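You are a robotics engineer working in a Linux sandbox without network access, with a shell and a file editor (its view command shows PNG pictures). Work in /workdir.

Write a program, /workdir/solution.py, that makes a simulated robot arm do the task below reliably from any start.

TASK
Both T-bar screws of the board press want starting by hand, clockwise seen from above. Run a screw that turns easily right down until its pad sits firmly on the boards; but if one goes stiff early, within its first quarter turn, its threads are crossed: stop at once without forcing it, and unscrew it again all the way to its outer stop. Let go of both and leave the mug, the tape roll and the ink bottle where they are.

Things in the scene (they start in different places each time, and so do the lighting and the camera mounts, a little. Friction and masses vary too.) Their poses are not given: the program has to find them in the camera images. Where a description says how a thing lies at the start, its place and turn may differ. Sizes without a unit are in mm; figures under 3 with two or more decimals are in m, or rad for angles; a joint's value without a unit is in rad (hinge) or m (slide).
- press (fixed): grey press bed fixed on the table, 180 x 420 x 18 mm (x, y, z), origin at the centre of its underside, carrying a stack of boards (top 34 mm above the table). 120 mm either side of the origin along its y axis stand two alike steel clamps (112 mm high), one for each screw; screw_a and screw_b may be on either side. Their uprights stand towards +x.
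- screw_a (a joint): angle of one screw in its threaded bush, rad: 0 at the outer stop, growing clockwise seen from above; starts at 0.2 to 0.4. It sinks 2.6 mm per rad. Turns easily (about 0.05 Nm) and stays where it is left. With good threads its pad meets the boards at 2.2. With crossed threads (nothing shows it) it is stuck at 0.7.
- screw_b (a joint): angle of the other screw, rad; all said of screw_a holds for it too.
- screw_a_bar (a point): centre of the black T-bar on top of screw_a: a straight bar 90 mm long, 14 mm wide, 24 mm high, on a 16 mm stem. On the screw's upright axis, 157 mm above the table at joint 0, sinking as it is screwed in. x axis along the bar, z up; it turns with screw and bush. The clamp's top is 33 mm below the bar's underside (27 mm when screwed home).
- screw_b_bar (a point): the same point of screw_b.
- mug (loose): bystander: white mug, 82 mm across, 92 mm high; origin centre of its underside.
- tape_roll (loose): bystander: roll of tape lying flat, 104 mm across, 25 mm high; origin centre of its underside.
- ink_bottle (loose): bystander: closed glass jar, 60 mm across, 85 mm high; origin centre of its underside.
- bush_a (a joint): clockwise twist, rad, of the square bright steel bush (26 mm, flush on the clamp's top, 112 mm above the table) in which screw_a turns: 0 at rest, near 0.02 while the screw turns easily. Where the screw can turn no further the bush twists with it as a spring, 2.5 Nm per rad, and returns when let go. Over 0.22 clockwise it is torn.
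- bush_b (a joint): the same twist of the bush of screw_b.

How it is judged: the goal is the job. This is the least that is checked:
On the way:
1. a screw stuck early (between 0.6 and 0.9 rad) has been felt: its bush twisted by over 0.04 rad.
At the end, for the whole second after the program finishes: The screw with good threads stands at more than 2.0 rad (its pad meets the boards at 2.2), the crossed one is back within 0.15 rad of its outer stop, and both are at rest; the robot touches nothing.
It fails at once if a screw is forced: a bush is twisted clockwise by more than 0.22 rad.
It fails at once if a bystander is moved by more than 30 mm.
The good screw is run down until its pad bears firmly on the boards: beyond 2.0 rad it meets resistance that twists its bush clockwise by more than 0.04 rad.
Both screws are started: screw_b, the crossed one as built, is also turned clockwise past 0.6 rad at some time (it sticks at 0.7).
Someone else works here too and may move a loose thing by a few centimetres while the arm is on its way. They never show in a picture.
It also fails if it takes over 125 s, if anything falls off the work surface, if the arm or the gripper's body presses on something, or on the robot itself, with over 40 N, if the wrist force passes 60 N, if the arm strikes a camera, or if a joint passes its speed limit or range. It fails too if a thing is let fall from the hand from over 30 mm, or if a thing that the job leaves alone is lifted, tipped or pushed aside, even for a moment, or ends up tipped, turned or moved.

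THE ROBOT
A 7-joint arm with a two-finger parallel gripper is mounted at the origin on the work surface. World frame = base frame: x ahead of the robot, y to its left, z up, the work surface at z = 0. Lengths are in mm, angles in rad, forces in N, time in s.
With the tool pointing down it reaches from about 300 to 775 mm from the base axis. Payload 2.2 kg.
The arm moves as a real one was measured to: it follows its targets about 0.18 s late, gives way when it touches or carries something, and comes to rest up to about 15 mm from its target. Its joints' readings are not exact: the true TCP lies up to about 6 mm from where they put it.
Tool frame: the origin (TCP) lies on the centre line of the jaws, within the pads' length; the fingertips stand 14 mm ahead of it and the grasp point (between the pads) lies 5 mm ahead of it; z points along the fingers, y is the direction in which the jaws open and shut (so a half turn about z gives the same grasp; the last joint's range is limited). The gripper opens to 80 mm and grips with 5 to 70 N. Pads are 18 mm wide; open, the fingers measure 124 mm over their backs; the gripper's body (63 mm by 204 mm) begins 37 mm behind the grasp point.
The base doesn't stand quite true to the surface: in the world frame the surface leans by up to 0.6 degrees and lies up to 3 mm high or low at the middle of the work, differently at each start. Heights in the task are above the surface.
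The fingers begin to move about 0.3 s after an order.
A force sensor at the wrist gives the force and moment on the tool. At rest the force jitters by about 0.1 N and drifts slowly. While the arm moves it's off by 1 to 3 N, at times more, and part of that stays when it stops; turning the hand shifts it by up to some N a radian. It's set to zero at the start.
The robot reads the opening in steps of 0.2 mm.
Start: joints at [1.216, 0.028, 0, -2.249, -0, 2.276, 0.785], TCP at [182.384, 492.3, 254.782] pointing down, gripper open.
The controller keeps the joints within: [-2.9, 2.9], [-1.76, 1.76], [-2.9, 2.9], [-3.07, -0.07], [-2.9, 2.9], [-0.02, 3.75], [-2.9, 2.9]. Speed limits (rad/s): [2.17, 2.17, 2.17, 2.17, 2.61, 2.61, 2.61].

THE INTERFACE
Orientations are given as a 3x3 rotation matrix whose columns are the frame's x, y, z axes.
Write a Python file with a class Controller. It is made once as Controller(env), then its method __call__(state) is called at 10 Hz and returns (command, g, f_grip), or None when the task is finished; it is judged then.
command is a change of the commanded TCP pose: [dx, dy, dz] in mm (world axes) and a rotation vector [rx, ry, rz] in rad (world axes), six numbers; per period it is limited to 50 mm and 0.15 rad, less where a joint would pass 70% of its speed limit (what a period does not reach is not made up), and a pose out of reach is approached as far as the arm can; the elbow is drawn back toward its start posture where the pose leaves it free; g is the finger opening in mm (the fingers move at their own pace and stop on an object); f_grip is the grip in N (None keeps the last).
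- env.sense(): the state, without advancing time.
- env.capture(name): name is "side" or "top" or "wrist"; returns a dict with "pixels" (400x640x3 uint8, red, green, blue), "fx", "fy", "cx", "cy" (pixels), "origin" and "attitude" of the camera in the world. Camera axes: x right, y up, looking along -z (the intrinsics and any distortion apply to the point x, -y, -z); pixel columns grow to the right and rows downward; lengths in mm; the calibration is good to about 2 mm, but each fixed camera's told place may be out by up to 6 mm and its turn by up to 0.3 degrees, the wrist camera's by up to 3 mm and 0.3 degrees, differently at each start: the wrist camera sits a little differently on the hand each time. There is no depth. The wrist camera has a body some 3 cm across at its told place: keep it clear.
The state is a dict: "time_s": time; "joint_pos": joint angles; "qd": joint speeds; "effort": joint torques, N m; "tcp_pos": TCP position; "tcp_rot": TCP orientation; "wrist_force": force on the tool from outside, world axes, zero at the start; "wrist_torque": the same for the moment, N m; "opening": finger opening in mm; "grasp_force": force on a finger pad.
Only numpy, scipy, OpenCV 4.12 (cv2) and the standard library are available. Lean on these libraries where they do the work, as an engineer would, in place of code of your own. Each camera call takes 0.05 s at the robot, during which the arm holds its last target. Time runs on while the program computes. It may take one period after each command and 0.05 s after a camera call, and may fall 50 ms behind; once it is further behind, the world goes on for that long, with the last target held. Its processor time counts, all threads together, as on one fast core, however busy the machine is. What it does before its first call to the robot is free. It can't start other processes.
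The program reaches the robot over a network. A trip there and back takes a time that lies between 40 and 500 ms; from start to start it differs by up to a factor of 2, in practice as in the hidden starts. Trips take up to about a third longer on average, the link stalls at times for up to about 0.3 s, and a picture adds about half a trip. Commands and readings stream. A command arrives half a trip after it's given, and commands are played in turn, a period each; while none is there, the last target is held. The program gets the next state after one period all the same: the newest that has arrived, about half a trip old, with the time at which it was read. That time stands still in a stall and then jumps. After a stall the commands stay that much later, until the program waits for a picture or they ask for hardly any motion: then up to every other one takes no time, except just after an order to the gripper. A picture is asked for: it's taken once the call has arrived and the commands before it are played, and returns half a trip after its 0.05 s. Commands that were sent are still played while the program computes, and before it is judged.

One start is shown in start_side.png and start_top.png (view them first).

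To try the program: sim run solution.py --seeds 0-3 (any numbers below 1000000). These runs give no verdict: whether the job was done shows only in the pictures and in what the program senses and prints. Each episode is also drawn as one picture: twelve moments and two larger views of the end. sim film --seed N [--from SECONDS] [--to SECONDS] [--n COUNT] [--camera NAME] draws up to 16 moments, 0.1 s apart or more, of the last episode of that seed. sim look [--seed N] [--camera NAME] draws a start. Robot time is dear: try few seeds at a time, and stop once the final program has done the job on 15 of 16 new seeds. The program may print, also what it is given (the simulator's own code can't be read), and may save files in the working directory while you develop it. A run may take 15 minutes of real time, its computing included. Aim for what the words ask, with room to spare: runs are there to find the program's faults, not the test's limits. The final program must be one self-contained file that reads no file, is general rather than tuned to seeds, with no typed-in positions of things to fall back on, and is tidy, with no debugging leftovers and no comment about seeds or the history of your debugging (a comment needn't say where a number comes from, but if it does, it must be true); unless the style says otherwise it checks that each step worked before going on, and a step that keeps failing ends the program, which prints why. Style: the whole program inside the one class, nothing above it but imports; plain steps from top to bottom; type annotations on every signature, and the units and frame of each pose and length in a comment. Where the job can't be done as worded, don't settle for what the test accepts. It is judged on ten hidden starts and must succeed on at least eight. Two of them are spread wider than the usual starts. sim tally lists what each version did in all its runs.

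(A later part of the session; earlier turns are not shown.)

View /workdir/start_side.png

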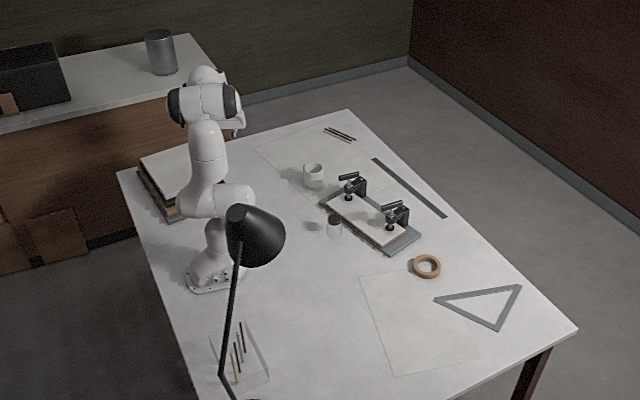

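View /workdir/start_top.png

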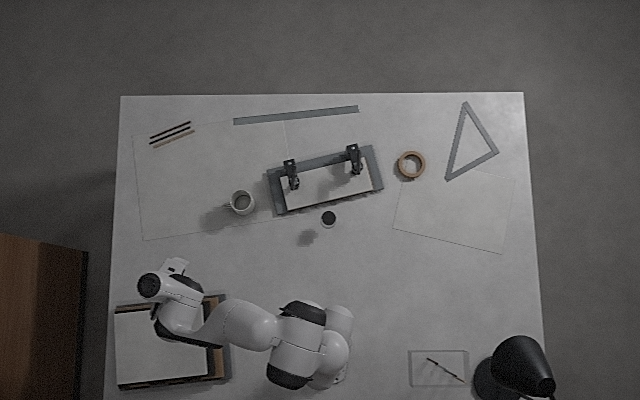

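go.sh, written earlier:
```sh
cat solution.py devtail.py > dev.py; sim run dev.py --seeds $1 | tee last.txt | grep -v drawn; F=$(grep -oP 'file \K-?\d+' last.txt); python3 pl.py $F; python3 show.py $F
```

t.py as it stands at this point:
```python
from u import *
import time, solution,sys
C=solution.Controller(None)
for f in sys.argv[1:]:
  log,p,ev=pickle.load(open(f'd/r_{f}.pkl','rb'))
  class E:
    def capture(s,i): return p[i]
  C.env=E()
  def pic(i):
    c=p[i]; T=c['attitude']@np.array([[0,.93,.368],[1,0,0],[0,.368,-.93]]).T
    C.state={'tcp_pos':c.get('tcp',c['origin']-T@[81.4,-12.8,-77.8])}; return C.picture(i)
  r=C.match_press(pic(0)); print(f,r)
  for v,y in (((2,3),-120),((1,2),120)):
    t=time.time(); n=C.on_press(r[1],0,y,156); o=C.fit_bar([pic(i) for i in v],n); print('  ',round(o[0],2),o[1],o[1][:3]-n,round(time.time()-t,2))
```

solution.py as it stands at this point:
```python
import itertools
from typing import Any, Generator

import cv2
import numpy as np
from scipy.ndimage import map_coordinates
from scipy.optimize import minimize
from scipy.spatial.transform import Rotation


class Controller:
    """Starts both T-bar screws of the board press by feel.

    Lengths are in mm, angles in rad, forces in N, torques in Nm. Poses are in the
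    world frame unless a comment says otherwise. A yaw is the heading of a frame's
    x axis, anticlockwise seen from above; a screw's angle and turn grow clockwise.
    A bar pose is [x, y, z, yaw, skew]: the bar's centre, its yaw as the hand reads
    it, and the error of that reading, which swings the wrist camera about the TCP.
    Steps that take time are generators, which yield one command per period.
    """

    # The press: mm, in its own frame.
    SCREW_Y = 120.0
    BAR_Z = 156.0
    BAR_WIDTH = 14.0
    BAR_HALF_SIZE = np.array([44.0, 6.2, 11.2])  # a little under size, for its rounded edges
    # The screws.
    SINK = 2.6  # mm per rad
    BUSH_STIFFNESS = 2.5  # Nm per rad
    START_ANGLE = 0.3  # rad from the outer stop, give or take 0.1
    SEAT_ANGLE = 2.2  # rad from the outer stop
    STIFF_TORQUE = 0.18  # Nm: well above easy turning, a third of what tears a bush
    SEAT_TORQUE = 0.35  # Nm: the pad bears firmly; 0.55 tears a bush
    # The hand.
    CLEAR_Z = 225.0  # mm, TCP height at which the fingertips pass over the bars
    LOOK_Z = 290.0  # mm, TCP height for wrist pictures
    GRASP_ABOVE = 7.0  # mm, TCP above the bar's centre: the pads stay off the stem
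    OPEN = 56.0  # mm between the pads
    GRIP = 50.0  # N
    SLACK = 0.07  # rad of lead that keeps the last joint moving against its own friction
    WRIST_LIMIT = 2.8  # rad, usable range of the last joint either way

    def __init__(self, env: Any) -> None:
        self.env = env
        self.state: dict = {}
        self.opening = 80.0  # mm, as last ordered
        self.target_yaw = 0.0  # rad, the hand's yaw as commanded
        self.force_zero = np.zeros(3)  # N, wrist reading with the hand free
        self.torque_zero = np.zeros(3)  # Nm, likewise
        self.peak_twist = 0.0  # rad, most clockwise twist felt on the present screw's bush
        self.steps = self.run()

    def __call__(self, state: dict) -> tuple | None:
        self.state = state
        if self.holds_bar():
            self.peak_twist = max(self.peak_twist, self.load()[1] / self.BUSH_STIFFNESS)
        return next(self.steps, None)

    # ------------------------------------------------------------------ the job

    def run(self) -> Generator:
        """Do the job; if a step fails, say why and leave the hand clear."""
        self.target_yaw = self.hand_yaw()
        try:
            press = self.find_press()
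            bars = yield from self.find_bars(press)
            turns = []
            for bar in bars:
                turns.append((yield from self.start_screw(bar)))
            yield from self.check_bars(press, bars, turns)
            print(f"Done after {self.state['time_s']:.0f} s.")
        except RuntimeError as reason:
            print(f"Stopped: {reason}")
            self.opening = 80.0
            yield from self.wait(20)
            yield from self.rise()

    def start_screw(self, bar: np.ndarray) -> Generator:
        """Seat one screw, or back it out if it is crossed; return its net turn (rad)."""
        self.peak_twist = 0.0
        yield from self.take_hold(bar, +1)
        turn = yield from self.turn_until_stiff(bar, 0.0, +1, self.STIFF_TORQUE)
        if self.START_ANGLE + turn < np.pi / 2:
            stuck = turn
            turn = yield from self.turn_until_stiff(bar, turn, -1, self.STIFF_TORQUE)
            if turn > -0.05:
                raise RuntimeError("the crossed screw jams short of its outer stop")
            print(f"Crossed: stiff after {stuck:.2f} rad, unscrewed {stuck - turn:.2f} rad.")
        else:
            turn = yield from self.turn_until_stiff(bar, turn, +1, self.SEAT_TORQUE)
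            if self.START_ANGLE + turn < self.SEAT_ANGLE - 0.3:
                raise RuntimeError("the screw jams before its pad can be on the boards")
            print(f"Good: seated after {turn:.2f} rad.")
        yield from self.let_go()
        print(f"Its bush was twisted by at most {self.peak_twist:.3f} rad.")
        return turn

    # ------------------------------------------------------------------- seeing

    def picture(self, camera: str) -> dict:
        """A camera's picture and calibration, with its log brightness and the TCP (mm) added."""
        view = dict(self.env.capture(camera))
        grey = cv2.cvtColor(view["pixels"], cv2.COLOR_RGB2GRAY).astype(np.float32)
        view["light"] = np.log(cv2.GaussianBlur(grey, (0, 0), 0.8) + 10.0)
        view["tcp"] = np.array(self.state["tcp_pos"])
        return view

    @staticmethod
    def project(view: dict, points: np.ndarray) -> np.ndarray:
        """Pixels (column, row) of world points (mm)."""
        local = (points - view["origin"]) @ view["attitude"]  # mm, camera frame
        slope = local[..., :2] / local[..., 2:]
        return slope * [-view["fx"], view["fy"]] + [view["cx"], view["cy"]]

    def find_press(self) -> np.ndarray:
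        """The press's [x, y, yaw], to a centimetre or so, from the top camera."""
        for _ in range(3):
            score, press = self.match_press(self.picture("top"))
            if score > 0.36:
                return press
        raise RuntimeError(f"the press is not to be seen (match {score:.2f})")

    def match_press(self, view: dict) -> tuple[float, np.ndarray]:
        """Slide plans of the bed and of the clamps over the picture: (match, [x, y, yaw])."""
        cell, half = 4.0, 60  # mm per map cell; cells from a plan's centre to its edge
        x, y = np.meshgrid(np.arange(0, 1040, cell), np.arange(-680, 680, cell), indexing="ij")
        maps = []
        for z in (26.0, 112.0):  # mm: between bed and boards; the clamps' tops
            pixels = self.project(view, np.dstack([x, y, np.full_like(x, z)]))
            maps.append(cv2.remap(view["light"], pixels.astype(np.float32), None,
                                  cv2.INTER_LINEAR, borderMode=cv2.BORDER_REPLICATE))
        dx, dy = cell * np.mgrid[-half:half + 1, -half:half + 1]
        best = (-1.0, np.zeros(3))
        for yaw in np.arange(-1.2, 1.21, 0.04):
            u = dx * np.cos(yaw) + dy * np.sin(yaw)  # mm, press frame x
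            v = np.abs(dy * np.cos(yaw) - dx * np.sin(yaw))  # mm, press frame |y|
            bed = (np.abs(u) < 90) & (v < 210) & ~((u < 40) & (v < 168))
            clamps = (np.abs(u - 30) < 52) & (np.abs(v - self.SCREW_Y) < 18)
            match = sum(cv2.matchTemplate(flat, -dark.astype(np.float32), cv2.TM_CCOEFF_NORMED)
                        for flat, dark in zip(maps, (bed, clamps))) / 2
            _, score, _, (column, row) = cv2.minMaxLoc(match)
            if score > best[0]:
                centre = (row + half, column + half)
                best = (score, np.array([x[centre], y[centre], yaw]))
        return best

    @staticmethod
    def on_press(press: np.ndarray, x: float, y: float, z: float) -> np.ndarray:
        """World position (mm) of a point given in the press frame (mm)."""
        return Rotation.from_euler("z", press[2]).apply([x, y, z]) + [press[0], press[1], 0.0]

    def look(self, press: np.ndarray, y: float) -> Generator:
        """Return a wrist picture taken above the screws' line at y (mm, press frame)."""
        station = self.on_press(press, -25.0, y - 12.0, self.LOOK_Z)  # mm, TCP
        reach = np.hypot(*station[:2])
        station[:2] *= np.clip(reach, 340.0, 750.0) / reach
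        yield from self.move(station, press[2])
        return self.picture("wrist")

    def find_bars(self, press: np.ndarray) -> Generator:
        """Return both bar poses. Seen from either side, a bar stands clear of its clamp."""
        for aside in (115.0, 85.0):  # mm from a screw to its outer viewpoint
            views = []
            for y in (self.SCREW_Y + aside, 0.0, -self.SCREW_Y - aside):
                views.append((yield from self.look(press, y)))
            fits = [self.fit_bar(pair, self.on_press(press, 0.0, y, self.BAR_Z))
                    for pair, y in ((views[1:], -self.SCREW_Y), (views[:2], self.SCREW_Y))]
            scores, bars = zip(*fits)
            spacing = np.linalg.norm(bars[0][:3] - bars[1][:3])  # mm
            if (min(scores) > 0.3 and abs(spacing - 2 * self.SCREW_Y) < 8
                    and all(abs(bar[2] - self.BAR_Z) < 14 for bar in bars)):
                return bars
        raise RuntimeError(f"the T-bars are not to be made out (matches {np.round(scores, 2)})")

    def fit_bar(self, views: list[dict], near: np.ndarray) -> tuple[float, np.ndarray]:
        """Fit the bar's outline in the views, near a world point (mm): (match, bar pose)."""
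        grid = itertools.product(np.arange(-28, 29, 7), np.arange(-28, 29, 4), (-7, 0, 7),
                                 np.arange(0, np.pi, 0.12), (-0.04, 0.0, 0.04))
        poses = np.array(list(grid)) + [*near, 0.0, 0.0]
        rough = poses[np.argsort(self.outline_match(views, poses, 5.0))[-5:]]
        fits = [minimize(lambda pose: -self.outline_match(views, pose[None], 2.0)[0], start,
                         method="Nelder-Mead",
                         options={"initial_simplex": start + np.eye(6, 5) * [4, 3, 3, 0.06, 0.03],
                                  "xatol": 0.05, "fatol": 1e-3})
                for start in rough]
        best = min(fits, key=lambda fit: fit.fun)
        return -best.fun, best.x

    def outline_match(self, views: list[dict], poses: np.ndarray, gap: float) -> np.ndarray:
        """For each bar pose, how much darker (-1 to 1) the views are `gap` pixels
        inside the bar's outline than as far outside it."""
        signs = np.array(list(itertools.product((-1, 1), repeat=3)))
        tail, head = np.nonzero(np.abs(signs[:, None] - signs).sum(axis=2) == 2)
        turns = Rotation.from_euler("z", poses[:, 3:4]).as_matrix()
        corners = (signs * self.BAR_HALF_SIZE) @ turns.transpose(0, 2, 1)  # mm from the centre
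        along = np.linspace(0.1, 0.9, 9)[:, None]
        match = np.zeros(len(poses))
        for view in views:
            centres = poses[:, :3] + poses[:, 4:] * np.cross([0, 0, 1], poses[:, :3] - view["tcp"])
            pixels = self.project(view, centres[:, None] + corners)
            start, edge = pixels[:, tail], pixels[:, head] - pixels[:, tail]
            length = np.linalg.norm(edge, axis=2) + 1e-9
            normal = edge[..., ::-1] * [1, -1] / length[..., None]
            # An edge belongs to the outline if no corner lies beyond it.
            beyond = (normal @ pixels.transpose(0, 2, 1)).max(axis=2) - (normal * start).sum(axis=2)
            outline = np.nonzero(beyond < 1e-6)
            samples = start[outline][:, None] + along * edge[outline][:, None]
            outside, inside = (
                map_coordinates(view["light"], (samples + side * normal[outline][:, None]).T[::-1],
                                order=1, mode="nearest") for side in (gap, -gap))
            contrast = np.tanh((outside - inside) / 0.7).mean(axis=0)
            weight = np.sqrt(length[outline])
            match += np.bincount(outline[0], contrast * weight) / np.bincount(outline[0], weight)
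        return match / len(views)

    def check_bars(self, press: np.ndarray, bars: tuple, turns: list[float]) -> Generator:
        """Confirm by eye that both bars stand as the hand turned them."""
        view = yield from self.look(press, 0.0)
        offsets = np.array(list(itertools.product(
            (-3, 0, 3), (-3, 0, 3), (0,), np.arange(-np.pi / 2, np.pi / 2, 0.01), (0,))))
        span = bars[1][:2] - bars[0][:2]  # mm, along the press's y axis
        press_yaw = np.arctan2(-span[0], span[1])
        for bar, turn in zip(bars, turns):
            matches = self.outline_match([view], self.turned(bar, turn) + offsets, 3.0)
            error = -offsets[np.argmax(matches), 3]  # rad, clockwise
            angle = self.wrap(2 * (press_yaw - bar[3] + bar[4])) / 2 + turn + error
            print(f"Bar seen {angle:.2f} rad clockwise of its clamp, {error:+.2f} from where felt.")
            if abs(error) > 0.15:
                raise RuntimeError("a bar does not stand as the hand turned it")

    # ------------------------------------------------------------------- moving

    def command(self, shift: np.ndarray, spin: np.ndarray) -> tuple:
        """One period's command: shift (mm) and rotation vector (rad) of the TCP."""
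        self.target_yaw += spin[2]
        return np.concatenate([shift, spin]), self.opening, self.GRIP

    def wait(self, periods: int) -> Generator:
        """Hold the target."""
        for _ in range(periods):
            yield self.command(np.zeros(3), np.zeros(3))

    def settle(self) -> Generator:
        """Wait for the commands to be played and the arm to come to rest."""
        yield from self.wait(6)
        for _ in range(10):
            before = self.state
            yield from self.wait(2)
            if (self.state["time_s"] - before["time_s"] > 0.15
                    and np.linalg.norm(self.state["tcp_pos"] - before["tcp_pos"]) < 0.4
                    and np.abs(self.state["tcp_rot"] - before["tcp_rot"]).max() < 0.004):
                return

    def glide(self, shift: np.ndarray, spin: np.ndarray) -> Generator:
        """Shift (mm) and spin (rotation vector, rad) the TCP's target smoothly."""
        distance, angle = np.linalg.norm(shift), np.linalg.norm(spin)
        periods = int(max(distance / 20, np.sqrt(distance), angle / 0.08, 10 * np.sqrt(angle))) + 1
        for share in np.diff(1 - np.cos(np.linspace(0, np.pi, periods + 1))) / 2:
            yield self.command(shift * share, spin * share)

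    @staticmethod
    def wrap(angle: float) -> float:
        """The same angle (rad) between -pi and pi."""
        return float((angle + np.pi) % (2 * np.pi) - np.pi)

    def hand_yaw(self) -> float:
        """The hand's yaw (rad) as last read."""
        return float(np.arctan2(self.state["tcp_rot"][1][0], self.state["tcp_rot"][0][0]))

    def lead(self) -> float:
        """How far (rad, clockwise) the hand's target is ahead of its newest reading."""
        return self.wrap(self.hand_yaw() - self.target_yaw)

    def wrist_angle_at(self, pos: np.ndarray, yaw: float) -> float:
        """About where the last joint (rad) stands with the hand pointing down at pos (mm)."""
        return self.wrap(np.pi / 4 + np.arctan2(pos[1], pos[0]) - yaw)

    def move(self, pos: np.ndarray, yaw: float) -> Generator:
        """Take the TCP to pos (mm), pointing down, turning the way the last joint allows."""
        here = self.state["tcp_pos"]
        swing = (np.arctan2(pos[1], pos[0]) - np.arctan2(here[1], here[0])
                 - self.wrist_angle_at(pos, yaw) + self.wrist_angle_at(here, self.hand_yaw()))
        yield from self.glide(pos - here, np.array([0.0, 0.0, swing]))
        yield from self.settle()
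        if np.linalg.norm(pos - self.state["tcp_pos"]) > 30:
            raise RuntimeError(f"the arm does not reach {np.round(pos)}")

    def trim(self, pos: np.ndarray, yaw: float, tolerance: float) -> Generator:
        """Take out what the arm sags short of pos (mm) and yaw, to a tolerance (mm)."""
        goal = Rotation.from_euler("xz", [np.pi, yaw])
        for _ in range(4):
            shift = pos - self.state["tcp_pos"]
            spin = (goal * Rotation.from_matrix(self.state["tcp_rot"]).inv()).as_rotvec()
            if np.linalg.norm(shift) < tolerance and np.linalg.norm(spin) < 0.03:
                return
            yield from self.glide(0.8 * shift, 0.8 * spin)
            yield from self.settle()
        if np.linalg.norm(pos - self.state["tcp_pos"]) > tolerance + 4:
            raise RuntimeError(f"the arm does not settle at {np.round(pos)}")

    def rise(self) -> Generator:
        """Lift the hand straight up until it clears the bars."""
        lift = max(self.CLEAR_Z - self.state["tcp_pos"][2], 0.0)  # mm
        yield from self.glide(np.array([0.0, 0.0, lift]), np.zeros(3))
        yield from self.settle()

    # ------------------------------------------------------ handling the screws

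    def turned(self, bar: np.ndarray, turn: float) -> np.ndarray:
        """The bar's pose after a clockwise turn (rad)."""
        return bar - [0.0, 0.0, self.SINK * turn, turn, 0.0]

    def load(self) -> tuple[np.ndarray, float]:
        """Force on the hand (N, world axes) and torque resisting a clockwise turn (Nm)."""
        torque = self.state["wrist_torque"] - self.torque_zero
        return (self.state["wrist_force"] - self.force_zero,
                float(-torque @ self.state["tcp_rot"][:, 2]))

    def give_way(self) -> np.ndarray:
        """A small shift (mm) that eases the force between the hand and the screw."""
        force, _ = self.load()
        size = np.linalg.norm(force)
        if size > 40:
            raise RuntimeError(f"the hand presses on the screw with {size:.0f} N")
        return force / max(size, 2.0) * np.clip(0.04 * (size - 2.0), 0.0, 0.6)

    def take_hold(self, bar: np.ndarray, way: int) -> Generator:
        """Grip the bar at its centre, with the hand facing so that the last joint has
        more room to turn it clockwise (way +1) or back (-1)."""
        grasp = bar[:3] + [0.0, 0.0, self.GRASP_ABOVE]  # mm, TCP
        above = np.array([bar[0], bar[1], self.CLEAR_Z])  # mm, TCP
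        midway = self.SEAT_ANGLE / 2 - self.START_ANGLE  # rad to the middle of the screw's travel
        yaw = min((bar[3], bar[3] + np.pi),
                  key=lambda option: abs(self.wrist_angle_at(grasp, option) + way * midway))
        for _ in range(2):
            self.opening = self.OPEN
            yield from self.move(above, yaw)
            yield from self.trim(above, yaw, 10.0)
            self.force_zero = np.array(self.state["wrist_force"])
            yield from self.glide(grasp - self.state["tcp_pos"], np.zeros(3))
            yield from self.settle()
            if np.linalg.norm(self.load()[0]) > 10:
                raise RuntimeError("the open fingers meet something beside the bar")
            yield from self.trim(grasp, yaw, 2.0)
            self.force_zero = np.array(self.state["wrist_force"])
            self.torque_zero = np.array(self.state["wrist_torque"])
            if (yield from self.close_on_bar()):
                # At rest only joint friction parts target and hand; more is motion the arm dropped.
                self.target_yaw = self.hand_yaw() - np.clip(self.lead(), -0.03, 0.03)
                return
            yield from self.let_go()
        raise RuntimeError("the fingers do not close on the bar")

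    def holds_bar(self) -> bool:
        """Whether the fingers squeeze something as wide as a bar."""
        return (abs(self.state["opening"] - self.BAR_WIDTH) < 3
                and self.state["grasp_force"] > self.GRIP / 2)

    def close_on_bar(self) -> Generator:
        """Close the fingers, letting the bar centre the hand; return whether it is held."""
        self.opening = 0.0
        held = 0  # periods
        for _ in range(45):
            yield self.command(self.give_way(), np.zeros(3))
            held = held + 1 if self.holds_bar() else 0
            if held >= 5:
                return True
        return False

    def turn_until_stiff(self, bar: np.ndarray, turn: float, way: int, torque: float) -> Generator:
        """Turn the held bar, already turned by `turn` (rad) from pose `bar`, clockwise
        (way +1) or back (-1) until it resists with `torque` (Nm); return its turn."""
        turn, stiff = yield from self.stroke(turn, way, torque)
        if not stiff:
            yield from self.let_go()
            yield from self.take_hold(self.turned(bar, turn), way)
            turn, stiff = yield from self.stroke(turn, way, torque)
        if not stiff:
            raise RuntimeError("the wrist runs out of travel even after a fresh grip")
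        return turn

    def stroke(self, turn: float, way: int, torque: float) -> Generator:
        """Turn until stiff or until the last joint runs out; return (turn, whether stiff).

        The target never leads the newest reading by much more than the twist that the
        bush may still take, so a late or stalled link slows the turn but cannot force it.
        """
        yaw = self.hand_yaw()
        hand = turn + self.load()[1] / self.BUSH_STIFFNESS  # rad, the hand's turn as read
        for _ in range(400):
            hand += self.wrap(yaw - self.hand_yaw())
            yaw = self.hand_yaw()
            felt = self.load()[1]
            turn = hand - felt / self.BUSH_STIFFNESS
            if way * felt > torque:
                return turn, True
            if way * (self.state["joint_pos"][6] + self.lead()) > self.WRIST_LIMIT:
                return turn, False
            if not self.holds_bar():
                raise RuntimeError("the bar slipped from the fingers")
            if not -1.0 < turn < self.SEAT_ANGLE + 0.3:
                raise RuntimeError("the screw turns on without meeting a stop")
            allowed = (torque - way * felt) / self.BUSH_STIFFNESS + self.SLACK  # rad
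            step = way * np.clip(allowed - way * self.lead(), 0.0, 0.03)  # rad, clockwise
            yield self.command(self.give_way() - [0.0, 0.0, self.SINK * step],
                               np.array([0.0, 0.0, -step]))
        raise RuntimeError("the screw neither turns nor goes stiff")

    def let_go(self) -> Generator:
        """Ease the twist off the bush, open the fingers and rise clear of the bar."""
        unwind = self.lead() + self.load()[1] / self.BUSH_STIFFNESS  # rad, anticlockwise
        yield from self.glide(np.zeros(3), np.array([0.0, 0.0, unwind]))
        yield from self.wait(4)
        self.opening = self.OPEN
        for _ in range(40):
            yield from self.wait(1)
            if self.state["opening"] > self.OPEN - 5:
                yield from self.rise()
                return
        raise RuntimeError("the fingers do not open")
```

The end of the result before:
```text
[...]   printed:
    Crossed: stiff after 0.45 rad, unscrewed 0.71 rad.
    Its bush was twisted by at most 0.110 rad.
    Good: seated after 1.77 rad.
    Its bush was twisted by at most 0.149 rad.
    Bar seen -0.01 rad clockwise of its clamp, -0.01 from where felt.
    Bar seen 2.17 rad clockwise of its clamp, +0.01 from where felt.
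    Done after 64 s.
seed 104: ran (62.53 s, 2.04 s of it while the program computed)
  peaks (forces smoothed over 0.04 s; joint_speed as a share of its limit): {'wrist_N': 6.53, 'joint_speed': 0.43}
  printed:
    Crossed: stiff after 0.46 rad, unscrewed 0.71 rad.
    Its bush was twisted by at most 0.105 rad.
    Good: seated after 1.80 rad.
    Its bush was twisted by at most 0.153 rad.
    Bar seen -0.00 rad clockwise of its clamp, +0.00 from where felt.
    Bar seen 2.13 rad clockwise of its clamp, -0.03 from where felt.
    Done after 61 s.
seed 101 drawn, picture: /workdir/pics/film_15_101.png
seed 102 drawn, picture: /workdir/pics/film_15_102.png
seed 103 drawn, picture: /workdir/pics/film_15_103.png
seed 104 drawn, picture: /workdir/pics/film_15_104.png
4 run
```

```bash
cd /workdir; sim run solution.py --seeds 105-110 | grep -v drawn
```

```text
seed 105: ran (68.39 s, 2.19 s of it while the program computed)
  peaks (forces smoothed over 0.04 s; joint_speed as a share of its limit): {'wrist_N': 6.02, 'joint_speed': 0.45}
  printed:
    Good: seated after 1.96 rad.
    Its bush was twisted by at most 0.159 rad.
    Crossed: stiff after 0.43 rad, unscrewed 0.70 rad.
    Its bush was twisted by at most 0.105 rad.
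    Bar seen 2.23 rad clockwise of its clamp, +0.02 from where felt.
    Bar seen 0.03 rad clockwise of its clamp, +0.04 from where felt.
    Done after 67 s.
seed 106: ran (68.58 s, 2.2 s of it while the program computed)
  peaks (forces smoothed over 0.04 s; joint_speed as a share of its limit): {'wrist_N': 7.68, 'joint_speed': 0.54}
  printed:
    Crossed: stiff after 0.44 rad, unscrewed 0.71 rad.
    Its bush was twisted by at most 0.111 rad.
    Good: seated after 1.93 rad.
    Its bush was twisted by at most 0.152 rad.
    Bar seen -0.01 rad clockwise of its clamp, -0.01 from where felt.
    Bar seen 2.16 rad clockwise of its clamp, -0.01 from where felt.
    Done after 67 s.
seed 107: ran (72.04 s, 2.28 s of it while the program computed)
  peaks (forces smoothed over 0.04 s; joint_speed as a share of its limit): {'wrist_N': 6.06, 'joint_speed': 0.44}
  printed:
    Good: seated after 1.94 rad.
    Its bush was twisted by at most 0.148 rad.
    Crossed: stiff after 0.35 rad, unscrewed 0.70 rad.
    Its bush was twisted by at most 0.106 rad.
    Bar seen 2.18 rad clockwise of its clamp, +0.02 from where felt.
    Bar seen 1.44 rad clockwise of its clamp, +1.52 from where felt.
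    Stopped: a bar does not stand as the hand turned it
seed 108: ran (67.13 s, 2.29 s of it while the program computed)
  peaks (forces smoothed over 0.04 s; joint_speed as a share of its limit): {'wrist_N': 7.16, 'joint_speed': 0.45}
  printed:
    Good: seated after 1.95 rad.
    Its bush was twisted by at most 0.166 rad.
    Crossed: stiff after 0.30 rad, unscrewed 0.70 rad.
    Its bush was twisted by at most 0.106 rad.
    Bar seen 2.18 rad clockwise of its clamp, -0.01 from where felt.
    Bar seen -0.00 rad clockwise of its clamp, +0.00 from where felt.
    Done after 65 s.
seed 109: ran (63.98 s, 2.37 s of it while the program computed)
  peaks (forces smoothed over 0.04 s; joint_speed as a share of its limit): {'wrist_N': 9.29, 'joint_speed': 0.43}
  printed:
    Crossed: stiff after 0.34 rad, unscrewed 0.70 rad.
    Its bush was twisted by at most 0.105 rad.
    Good: seated after 1.91 rad.
    Its bush was twisted by at most 0.146 rad.
    Bar seen 0.00 rad clockwise of its clamp, +0.01 from where felt.
    Bar seen 2.15 rad clockwise of its clamp, -0.01 from where felt.
    Done after 62 s.
seed 110: ran (69.53 s, 2.33 s of it while the program computed)
  peaks (forces smoothed over 0.04 s; joint_speed as a share of its limit): {'wrist_N': 6.49, 'joint_speed': 0.44}
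  printed:
    Crossed: stiff after 0.40 rad, unscrewed 0.70 rad.
    Its bush was twisted by at most 0.101 rad.
    Good: seated after 1.81 rad.
    Its bush was twisted by at most 0.150 rad.
    Bar seen 0.01 rad clockwise of its clamp, +0.00 from where felt.
    Bar seen 2.14 rad clockwise of its clamp, +0.00 from where felt.
    Done after 68 s.
6 run
```

```bash
cd /workdir; ls pics/*107*; cp $(ls pics/film*_107.png) m.png
```

View /workdir/m.png

```text
pics/film_21_107.png
```

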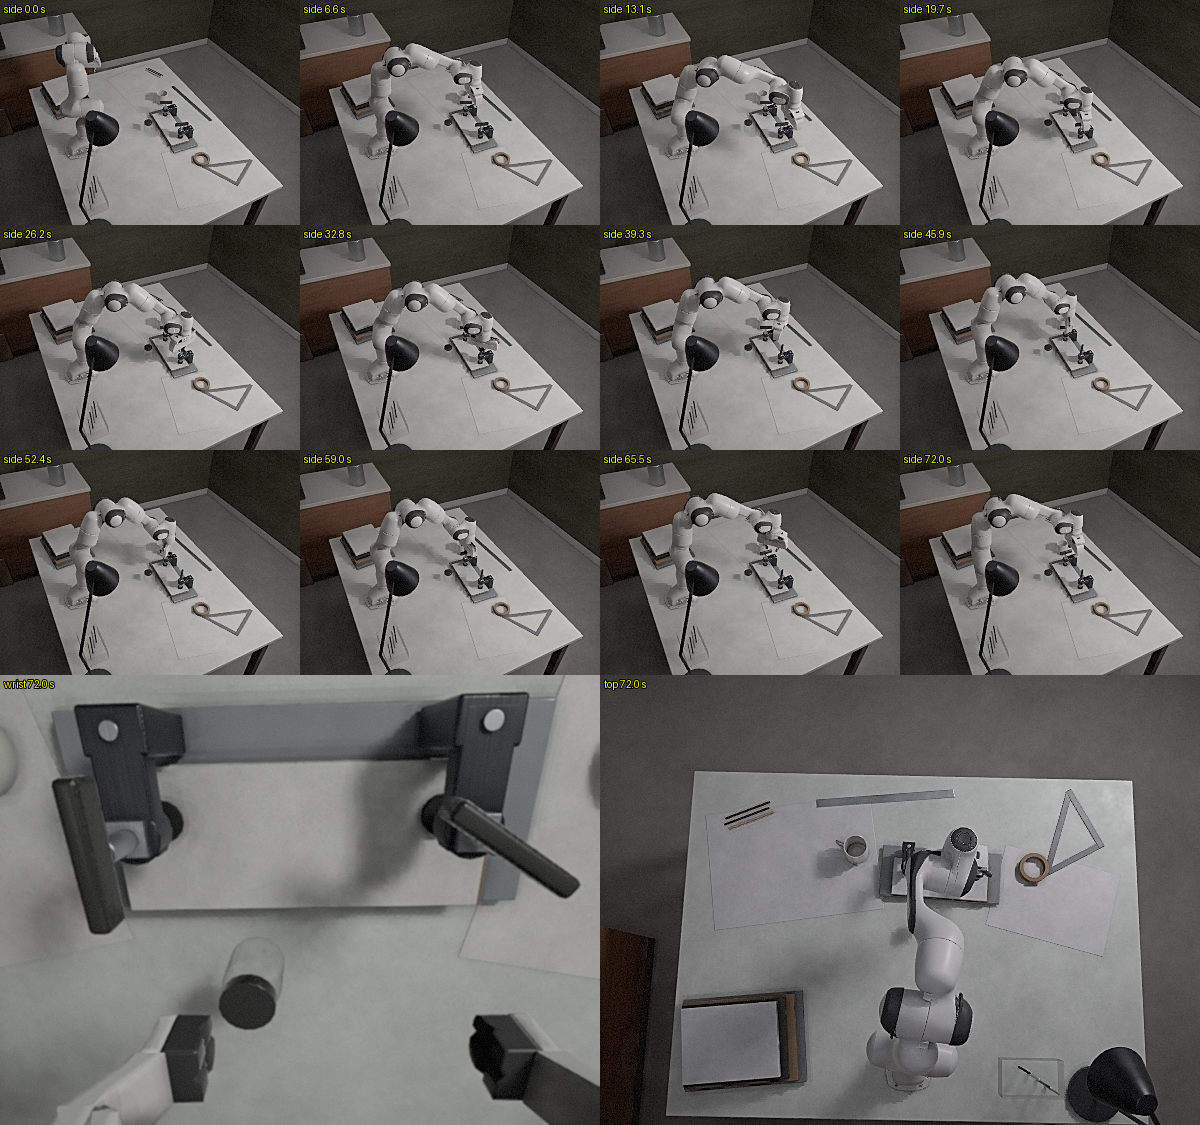

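```bash
cd /workdir; bash go.sh 107
```

View /workdir/m.png

```text
seed 107: ran (72.04 s, 2.28 s of it while the program computed)
  peaks (forces smoothed over 0.04 s; joint_speed as a share of its limit): {'wrist_N': 6.06, 'joint_speed': 0.44}
  printed:
    press 0.48 [ 576.   -108.     -0.04]
    bar 0.6 [ 574.87 -227.49  155.84    2.89    0.05] [ 3.7  0.4 -0.2]
    bar 0.5 [595.97  12.64 149.65   2.78  -0.01] [15.2  0.7 -6.4]
    Good: seated after 1.94 rad.
    Its bush was twisted by at most 0.148 rad.
    Crossed: stiff after 0.35 rad, unscrewed 0.70 rad.
    Its bush was twisted by at most 0.106 rad.
    Bar seen 2.18 rad clockwise of its clamp, +0.02 from where felt.
    Bar seen 1.44 rad clockwise of its clamp, +1.52 from where felt.
    Stopped: a bar does not stand as the hand turned it
    file 16582
1 run
16582 0 a0 0.22 Tmax 0.37 Tmin 0.01 amax 2.31 screwmax 2.21 end 2.16 open 13.8 Fmax 4.1 dur 14.2 q7 0.66..2.75 [-0.2  3.2  6.9] [ 1.   0.6 -4.4]
16582 1 a0 0.27 Tmax 0.26 Tmin -0.25 amax 0.73 screwmax 0.63 end -0.08 open 14.4 Fmax 6.0 dur 10.4 q7 -2.42..-1.51 [0.3 1.1 7.8] [0.2 1.7 0.9]
```

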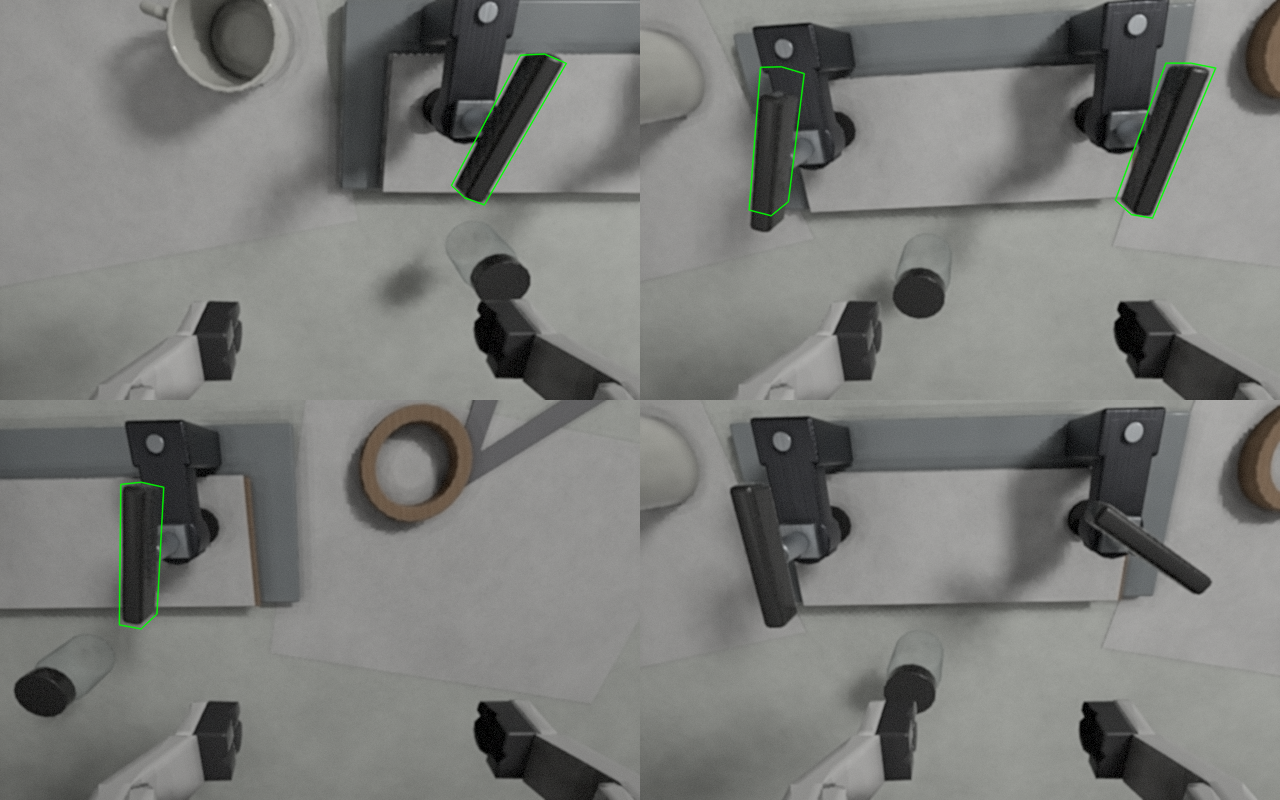

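```bash
cd /workdir; cp solution.py v1.py; python3 - <<'E'
s=open('solution.py').read()
a=s.index('        rough = poses[np.argsort'); b=s.index('    def outline_match')
s=s[:a]+'''        rough = poses[np.argmax(self.outline_match(views, poses, 5.0))]
        rough[[2, 4]] = near[2], 0.0
        reach = np.array([20.0, 20.0, 14.0, 0.2, 0.09])  # mm and rad either side of the rough pose
        fit = differential_evolution(
            lambda tried: -self.outline_match(views, tried.T, 2.5),
            list(zip(rough - reach, rough + reach)), strategy="rand1bin", popsize=30, maxiter=200,
            mutation=(0.4, 0.8), recombination=0.9, tol=0.002, polish=False, seed=0,
            vectorized=True, updating="deferred")
        return -fit.fun, fit.x

'''+s[b:]
s=s.replace('import minimize','import differential_evolution')
open('solution.py','w').write(s)
E
python3 t.py $(ls d | grep -oP 'r_\K\d+')
```

```text
12773 (0.4997493624687195, array([572.  , 220.  ,  -0.08]))
   0.62 [573.325  86.1   159.387   2.862   0.047] [ 10.914 -14.284   3.387] 1.37
   0.59 [595.826 325.714 159.517   2.693   0.03 ] [ 14.236 -13.902   3.517] 1.28
14298 (0.560634195804596, array([ 436.  , -116.  ,   -0.12]))
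   0.62 [ 417.303 -247.927  153.577    2.712    0.037] [ -4.332 -12.79   -2.423] 1.15
   0.57 [449.137  -8.929 153.761   2.766   0.035] [ -1.229 -12.067  -2.239] 1.25
15223 (0.48388513922691345, array([592. , -64. ,  -0.8]))
   0.63 [ 517.599 -161.226  153.619    2.177    0.047] [ 11.682 -13.622  -2.381] 1.22
   0.63 [686.573  10.117 155.745   2.138   0.042] [ 8.49  -9.488 -0.255] 1.31
15557 (0.5212668180465698, array([ 560.  , -124.  ,   -0.32]))
   0.64 [ 522.097 -238.29   154.892    2.533    0.046] [-0.155 -0.381 -1.108] 1.22
   0.62 [600.092 -10.606 155.779   2.504   0.036] [ 2.344 -0.514 -0.221] 1.27
15844 (0.4664175510406494, array([ 636.  , -152.  ,   -0.52]))
   0.64 [ 583.597 -268.774  155.715    2.294    0.047] [  7.222 -12.636  -0.285] 1.22
   0.61 [705.969 -61.246 156.407   2.278   0.041] [ 10.344 -13.385   0.407] 1.28
16486 (0.5410810112953186, array([652.  , 120.  ,  -0.08]))
   0.55 [654.1   -13.377 155.828   2.731   0.047] [ 11.69  -13.76   -0.172] 1.13
   0.58 [673.806 226.416 156.888   2.833   0.043] [ 12.216 -13.2     0.888] 1.29
16582 (0.4825716018676758, array([ 576.  , -108.  ,   -0.04]))
   0.66 [ 574.955 -227.505  156.168    2.89     0.053] [3.754 0.399 0.168] 1.18
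   0.61 [591.865  12.67  154.087   2.775   0.042] [11.067  0.766 -1.913] 1.27
16875 (0.5747401118278503, array([464.  ,  88.  ,   0.64]))
   0.59 [534.446 -23.937 157.927   0.371   0.045] [ -1.217 -15.686   1.927] 1.24
   0.53 [395.243 171.506 155.128   0.307   0.046] [  2.906 -12.745  -0.872] 1.29
```

```bash
cd /workdir; cat > t3.py <<'E'
exec(open('t.py').read().split("  for v,y")[0]+'''
  for v,y in (((2,3),-120),((1,2),120)):
    n=C.on_press(r[1],0,y,156); V=[pic(i) for i in v]; o=C.fit_bar(V,n)[1]
    e=[C.fit_bar(V,o[:3]+np.random.uniform(-1,1,3)*[26,26,8])[1]-o for _ in range(6)]
    e=np.array(e); e[:,3]=(e[:,3]+1.57)%np.pi-1.57; print('   worst',np.abs(e).max(0))
''')
E
python3 t3.py $(ls d | grep -oP 'r_\K\d+') | grep worst; sim run solution.py --seeds 201-208 | grep -v drawn
```

```text
   worst [0.094 0.05  0.17  0.002 0.   ]
   worst [0.059 0.049 0.102 0.002 0.001]
   worst [0.076 0.088 0.095 0.002 0.001]
   worst [0.145 0.1   0.085 0.001 0.001]
   worst [0.071 0.105 0.124 0.002 0.001]
   worst [0.041 0.02  0.106 0.002 0.001]
   worst [0.06  0.056 0.093 0.002 0.   ]
   worst [0.139 0.054 0.175 0.002 0.001]
   worst [0.075 0.116 0.126 0.002 0.001]
   worst [0.035 0.026 0.135 0.002 0.001]
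   worst [0.071 0.045 0.05  0.004 0.001]
   worst [0.073 0.069 0.081 0.002 0.001]
   worst [0.076 0.091 0.047 0.001 0.001]
   worst [0.085 0.056 0.108 0.001 0.   ]
   worst [0.1   0.096 0.201 0.003 0.   ]
   worst [0.09  0.069 0.108 0.002 0.001]
seed 201: ran (73.3 s, 2.28 s of it while the program computed)
  peaks (forces smoothed over 0.04 s; joint_speed as a share of its limit): {'wrist_N': 6.89, 'joint_speed': 0.44}
  printed:
    Crossed: stiff after 0.34 rad, unscrewed 0.71 rad.
    Its bush was twisted by at most 0.115 rad.
    Good: seated after 1.94 rad.
    Its bush was twisted by at most 0.147 rad.
    Bar seen 0.01 rad clockwise of its clamp, +0.01 from where felt.
    Bar seen 2.17 rad clockwise of its clamp, +0.01 from where felt.
    Done after 71 s.
seed 202: ran (74.99 s, 2.57 s of it while the program computed)
  peaks (forces smoothed over 0.04 s; joint_speed as a share of its limit): {'wrist_N': 7.6, 'joint_speed': 0.45}
  printed:
    Good: seated after 1.92 rad.
    Its bush was twisted by at most 0.160 rad.
    Crossed: stiff after 0.39 rad, unscrewed 0.70 rad.
    Its bush was twisted by at most 0.110 rad.
    Bar seen 2.18 rad clockwise of its clamp, -0.02 from where felt.
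    Bar seen 0.00 rad clockwise of its clamp, -0.01 from where felt.
    Done after 73 s.
seed 203: ran (71.55 s, 2.36 s of it while the program computed)
  peaks (forces smoothed over 0.04 s; joint_speed as a share of its limit): {'wrist_N': 7.15, 'joint_speed': 0.4}
  printed:
    Crossed: stiff after 0.48 rad, unscrewed 0.73 rad.
    Its bush was twisted by at most 0.103 rad.
    Good: seated after 1.81 rad.
    Its bush was twisted by at most 0.158 rad.
    Bar seen 0.01 rad clockwise of its clamp, +0.03 from where felt.
    Bar seen 2.18 rad clockwise of its clamp, +0.00 from where felt.
    Done after 70 s.
seed 204: ran (67.07 s, 2.53 s of it while the program computed)
  peaks (forces smoothed over 0.04 s; joint_speed as a share of its limit): {'wrist_N': 6.04, 'joint_speed': 0.4}
  printed:
    Crossed: stiff after 0.46 rad, unscrewed 0.71 rad.
    Its bush was twisted by at most 0.104 rad.
    Good: seated after 1.91 rad.
    Its bush was twisted by at most 0.148 rad.
    Bar seen 0.00 rad clockwise of its clamp, +0.00 from where felt.
    Bar seen 2.15 rad clockwise of its clamp, +0.00 from where felt.
    Done after 65 s.
seed 205: ran (76.15 s, 2.61 s of it while the program computed)
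  peaks (forces smoothed over 0.04 s; joint_speed as a share of its limit): {'wrist_N': 4.53, 'joint_speed': 0.44}
  printed:
    Crossed: stiff after 0.31 rad, unscrewed 0.69 rad.
    Its bush was twisted by at most 0.109 rad.
    Good: seated after 1.77 rad.
    Its bush was twisted by at most 0.144 rad.
    Bar seen 0.01 rad clockwise of its clamp, +0.01 from where felt.
    Bar seen 2.14 rad clockwise of its clamp, +0.00 from where felt.
    Done after 74 s.
seed 206: ran (71.52 s, 2.55 s of it while the program computed)
  peaks (forces smoothed over 0.04 s; joint_speed as a share of its limit): {'wrist_N': 6.75, 'joint_speed': 0.45}
  printed:
    Good: seated after 1.92 rad.
    Its bush was twisted by at most 0.150 rad.
    Crossed: stiff after 0.34 rad, unscrewed 0.71 rad.
    Its bush was twisted by at most 0.107 rad.
    Bar seen 2.13 rad clockwise of its clamp, -0.02 from where felt.
    Bar seen 0.02 rad clockwise of its clamp, +0.01 from where felt.
    Done after 70 s.
seed 207: ran (69.7 s, 2.49 s of it while the program computed)
  peaks (forces smoothed over 0.04 s; joint_speed as a share of its limit): {'wrist_N': 4.7, 'joint_speed': 0.45}
  printed:
    Good: seated after 1.87 rad.
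    Its bush was twisted by at most 0.158 rad.
    Crossed: stiff after 0.49 rad, unscrewed 0.71 rad.
    Its bush was twisted by at most 0.104 rad.
    Bar seen 2.17 rad clockwise of its clamp, -0.03 from where felt.
    Bar seen 0.03 rad clockwise of its clamp, +0.02 from where felt.
    Done after 68 s.
seed 208: ran (88.73 s, 2.38 s of it while the program computed)
  peaks (forces smoothed over 0.04 s; joint_speed as a share of its limit): {'wrist_N': 11.76, 'joint_speed': 0.46}
  printed:
    Good: seated after 1.89 rad.
    Its bush was twisted by at most 0.150 rad.
    Crossed: stiff after 0.30 rad, unscrewed 0.70 rad.
    Its bush was twisted by at most 0.106 rad.
    Bar seen 2.14 rad clockwise of its clamp, -0.02 from where felt.
    Bar seen -0.01 rad clockwise of its clamp, +0.00 from where felt.
    Done after 87 s.
8 run
```

```bash
cd /workdir; sim run solution.py --seeds 209-216 | grep -v drawn; sim tally; cp $(ls pics/film*_208.png) m.png
```

View /workdir/m.png

```text
seed 209: ran (67.32 s, 2.63 s of it while the program computed)
  peaks (forces smoothed over 0.04 s; joint_speed as a share of its limit): {'wrist_N': 5.53, 'joint_speed': 0.45}
  printed:
    Good: seated after 1.92 rad.
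    Its bush was twisted by at most 0.162 rad.
    Crossed: stiff after 0.31 rad, unscrewed 0.69 rad.
    Its bush was twisted by at most 0.108 rad.
    Bar seen 2.21 rad clockwise of its clamp, +0.02 from where felt.
    Bar seen 0.02 rad clockwise of its clamp, +0.01 from where felt.
    Done after 66 s.
seed 210: ran (78.41 s, 2.46 s of it while the program computed)
  peaks (forces smoothed over 0.04 s; joint_speed as a share of its limit): {'wrist_N': 9.29, 'joint_speed': 0.43}
  printed:
    Good: seated after 1.75 rad.
    Its bush was twisted by at most 0.150 rad.
    Crossed: stiff after 0.35 rad, unscrewed 0.70 rad.
    Its bush was twisted by at most 0.110 rad.
    Bar seen 2.14 rad clockwise of its clamp, +0.00 from where felt.
    Bar seen -0.03 rad clockwise of its clamp, -0.01 from where felt.
    Done after 76 s.
seed 211: ran (67.32 s, 2.44 s of it while the program computed)
  peaks (forces smoothed over 0.04 s; joint_speed as a share of its limit): {'wrist_N': 8.03, 'joint_speed': 0.4}
  printed:
    Crossed: stiff after 0.42 rad, unscrewed 0.71 rad.
    Its bush was twisted by at most 0.105 rad.
    Good: seated after 1.82 rad.
    Its bush was twisted by at most 0.151 rad.
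    Bar seen -0.01 rad clockwise of its clamp, -0.02 from where felt.
    Bar seen 2.16 rad clockwise of its clamp, +0.00 from where felt.
    Done after 66 s.
seed 212: ran (79.03 s, 2.48 s of it while the program computed)
  peaks (forces smoothed over 0.04 s; joint_speed as a share of its limit): {'wrist_N': 6.43, 'joint_speed': 0.45}
  printed:
    Good: seated after 1.87 rad.
    Its bush was twisted by at most 0.154 rad.
    Crossed: stiff after 0.46 rad, unscrewed 0.70 rad.
    Its bush was twisted by at most 0.106 rad.
    Bar seen 2.18 rad clockwise of its clamp, -0.02 from where felt.
    Bar seen 0.03 rad clockwise of its clamp, +0.03 from where felt.
    Done after 77 s.
seed 213: ran (66.19 s, 2.52 s of it while the program computed)
  peaks (forces smoothed over 0.04 s; joint_speed as a share of its limit): {'wrist_N': 8.63, 'joint_speed': 0.4}
  printed:
    Crossed: stiff after 0.44 rad, unscrewed 0.71 rad.
    Its bush was twisted by at most 0.111 rad.
    Good: seated after 1.87 rad.
    Its bush was twisted by at most 0.146 rad.
    Bar seen 0.00 rad clockwise of its clamp, +0.00 from where felt.
    Bar seen 2.15 rad clockwise of its clamp, -0.01 from where felt.
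    Done after 64 s.
seed 214: ran (65.05 s, 2.4 s of it while the program computed)
  peaks (forces smoothed over 0.04 s; joint_speed as a share of its limit): {'wrist_N': 7.39, 'joint_speed': 0.38}
  printed:
    Good: seated after 1.86 rad.
    Its bush was twisted by at most 0.176 rad.
    Crossed: stiff after 0.39 rad, unscrewed 0.72 rad.
    Its bush was twisted by at most 0.102 rad.
    Bar seen 2.18 rad clockwise of its clamp, -0.02 from where felt.
    Bar seen 0.02 rad clockwise of its clamp, +0.02 from where felt.
    Done after 63 s.
seed 215: ran (69.26 s, 2.49 s of it while the program computed)
  peaks (forces smoothed over 0.04 s; joint_speed as a share of its limit): {'wrist_N': 8.31, 'joint_speed': 0.41}
  printed:
    Crossed: stiff after 0.32 rad, unscrewed 0.71 rad.
    Its bush was twisted by at most 0.108 rad.
    Good: seated after 1.82 rad.
    Its bush was twisted by at most 0.148 rad.
    Bar seen -0.01 rad clockwise of its clamp, -0.01 from where felt.
    Bar seen 2.17 rad clockwise of its clamp, +0.02 from where felt.
    Done after 67 s.
seed 216: ran (66.7 s, 2.48 s of it while the program computed)
  peaks (forces smoothed over 0.04 s; joint_speed as a share of its limit): {'wrist_N': 5.78, 'joint_speed': 0.45}
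  printed:
    Good: seated after 1.82 rad.
    Its bush was twisted by at most 0.151 rad.
    Crossed: stiff after 0.31 rad, unscrewed 0.69 rad.
    Its bush was twisted by at most 0.114 rad.
    Bar seen 2.16 rad clockwise of its clamp, +0.00 from where felt.
    Bar seen -0.04 rad clockwise of its clamp, -0.04 from where felt.
    Done after 65 s.
8 run
version 1, probe.py: 1 runs, on seeds 2; peak wrist force 1 N, highest fall 0 mm, largest shift of a thing to be left alone 0 mm
version 2, dev.py: 1 runs, on seeds 2; peak wrist force 8 N, highest fall 0 mm, largest shift of a thing to be left alone 0 mm
version 3, dev.py: 3 runs, on seeds 1-3; peak wrist force 7 N, highest fall 0 mm, largest shift of a thing to be left alone 0 mm
version 4, dev2.py: 1 runs, on seeds 2; peak wrist force 8 N, highest fall 0 mm, largest shift of a thing to be left alone 0 mm
version 5, dev2.py: 1 runs, on seeds 2; peak wrist force 8 N, highest fall 0 mm, largest shift of a thing to be left alone 0 mm
version 6, dev.py: 4 runs, on seeds 10-11,14,28; peak wrist force 8 N, highest fall 0 mm, largest shift of a thing to be left alone 0 mm
version 7, solution.py: 10 runs, on seeds 101-110; peak wrist force 9 N, highest fall 0 mm, largest shift of a thing to be left alone 0 mm
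version 8, dev.py: 1 runs, on seeds 107; peak wrist force 6 N, highest fall 0 mm, largest shift of a thing to be left alone 0 mm
version 9, solution.py as it stands: 16 runs, on seeds 201-216; peak wrist force 12 N, highest fall 0 mm, largest shift of a thing to be left alone 0 mm
```

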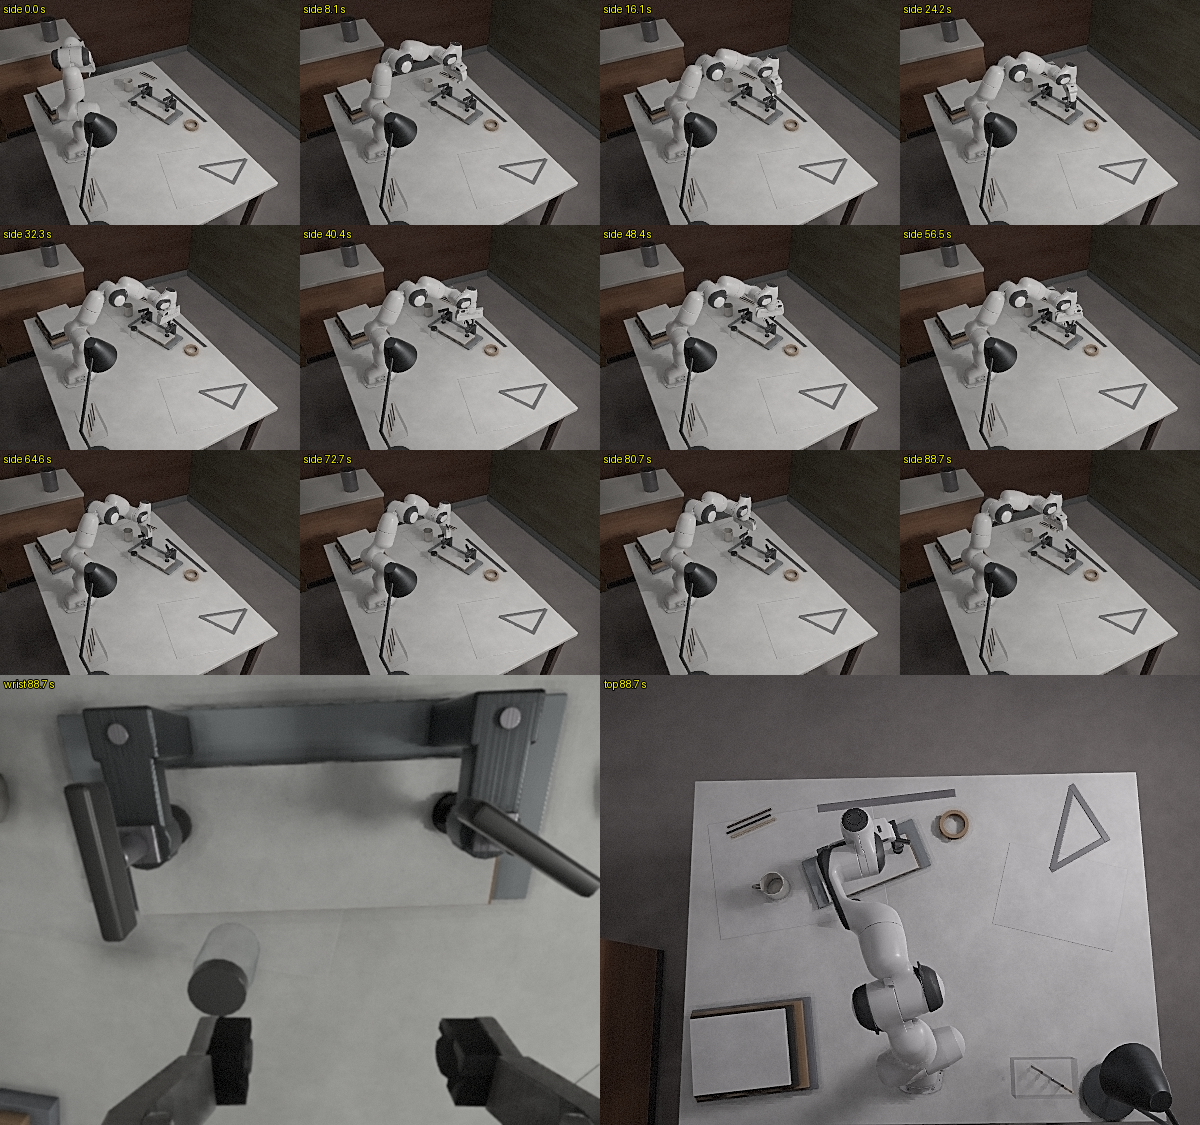

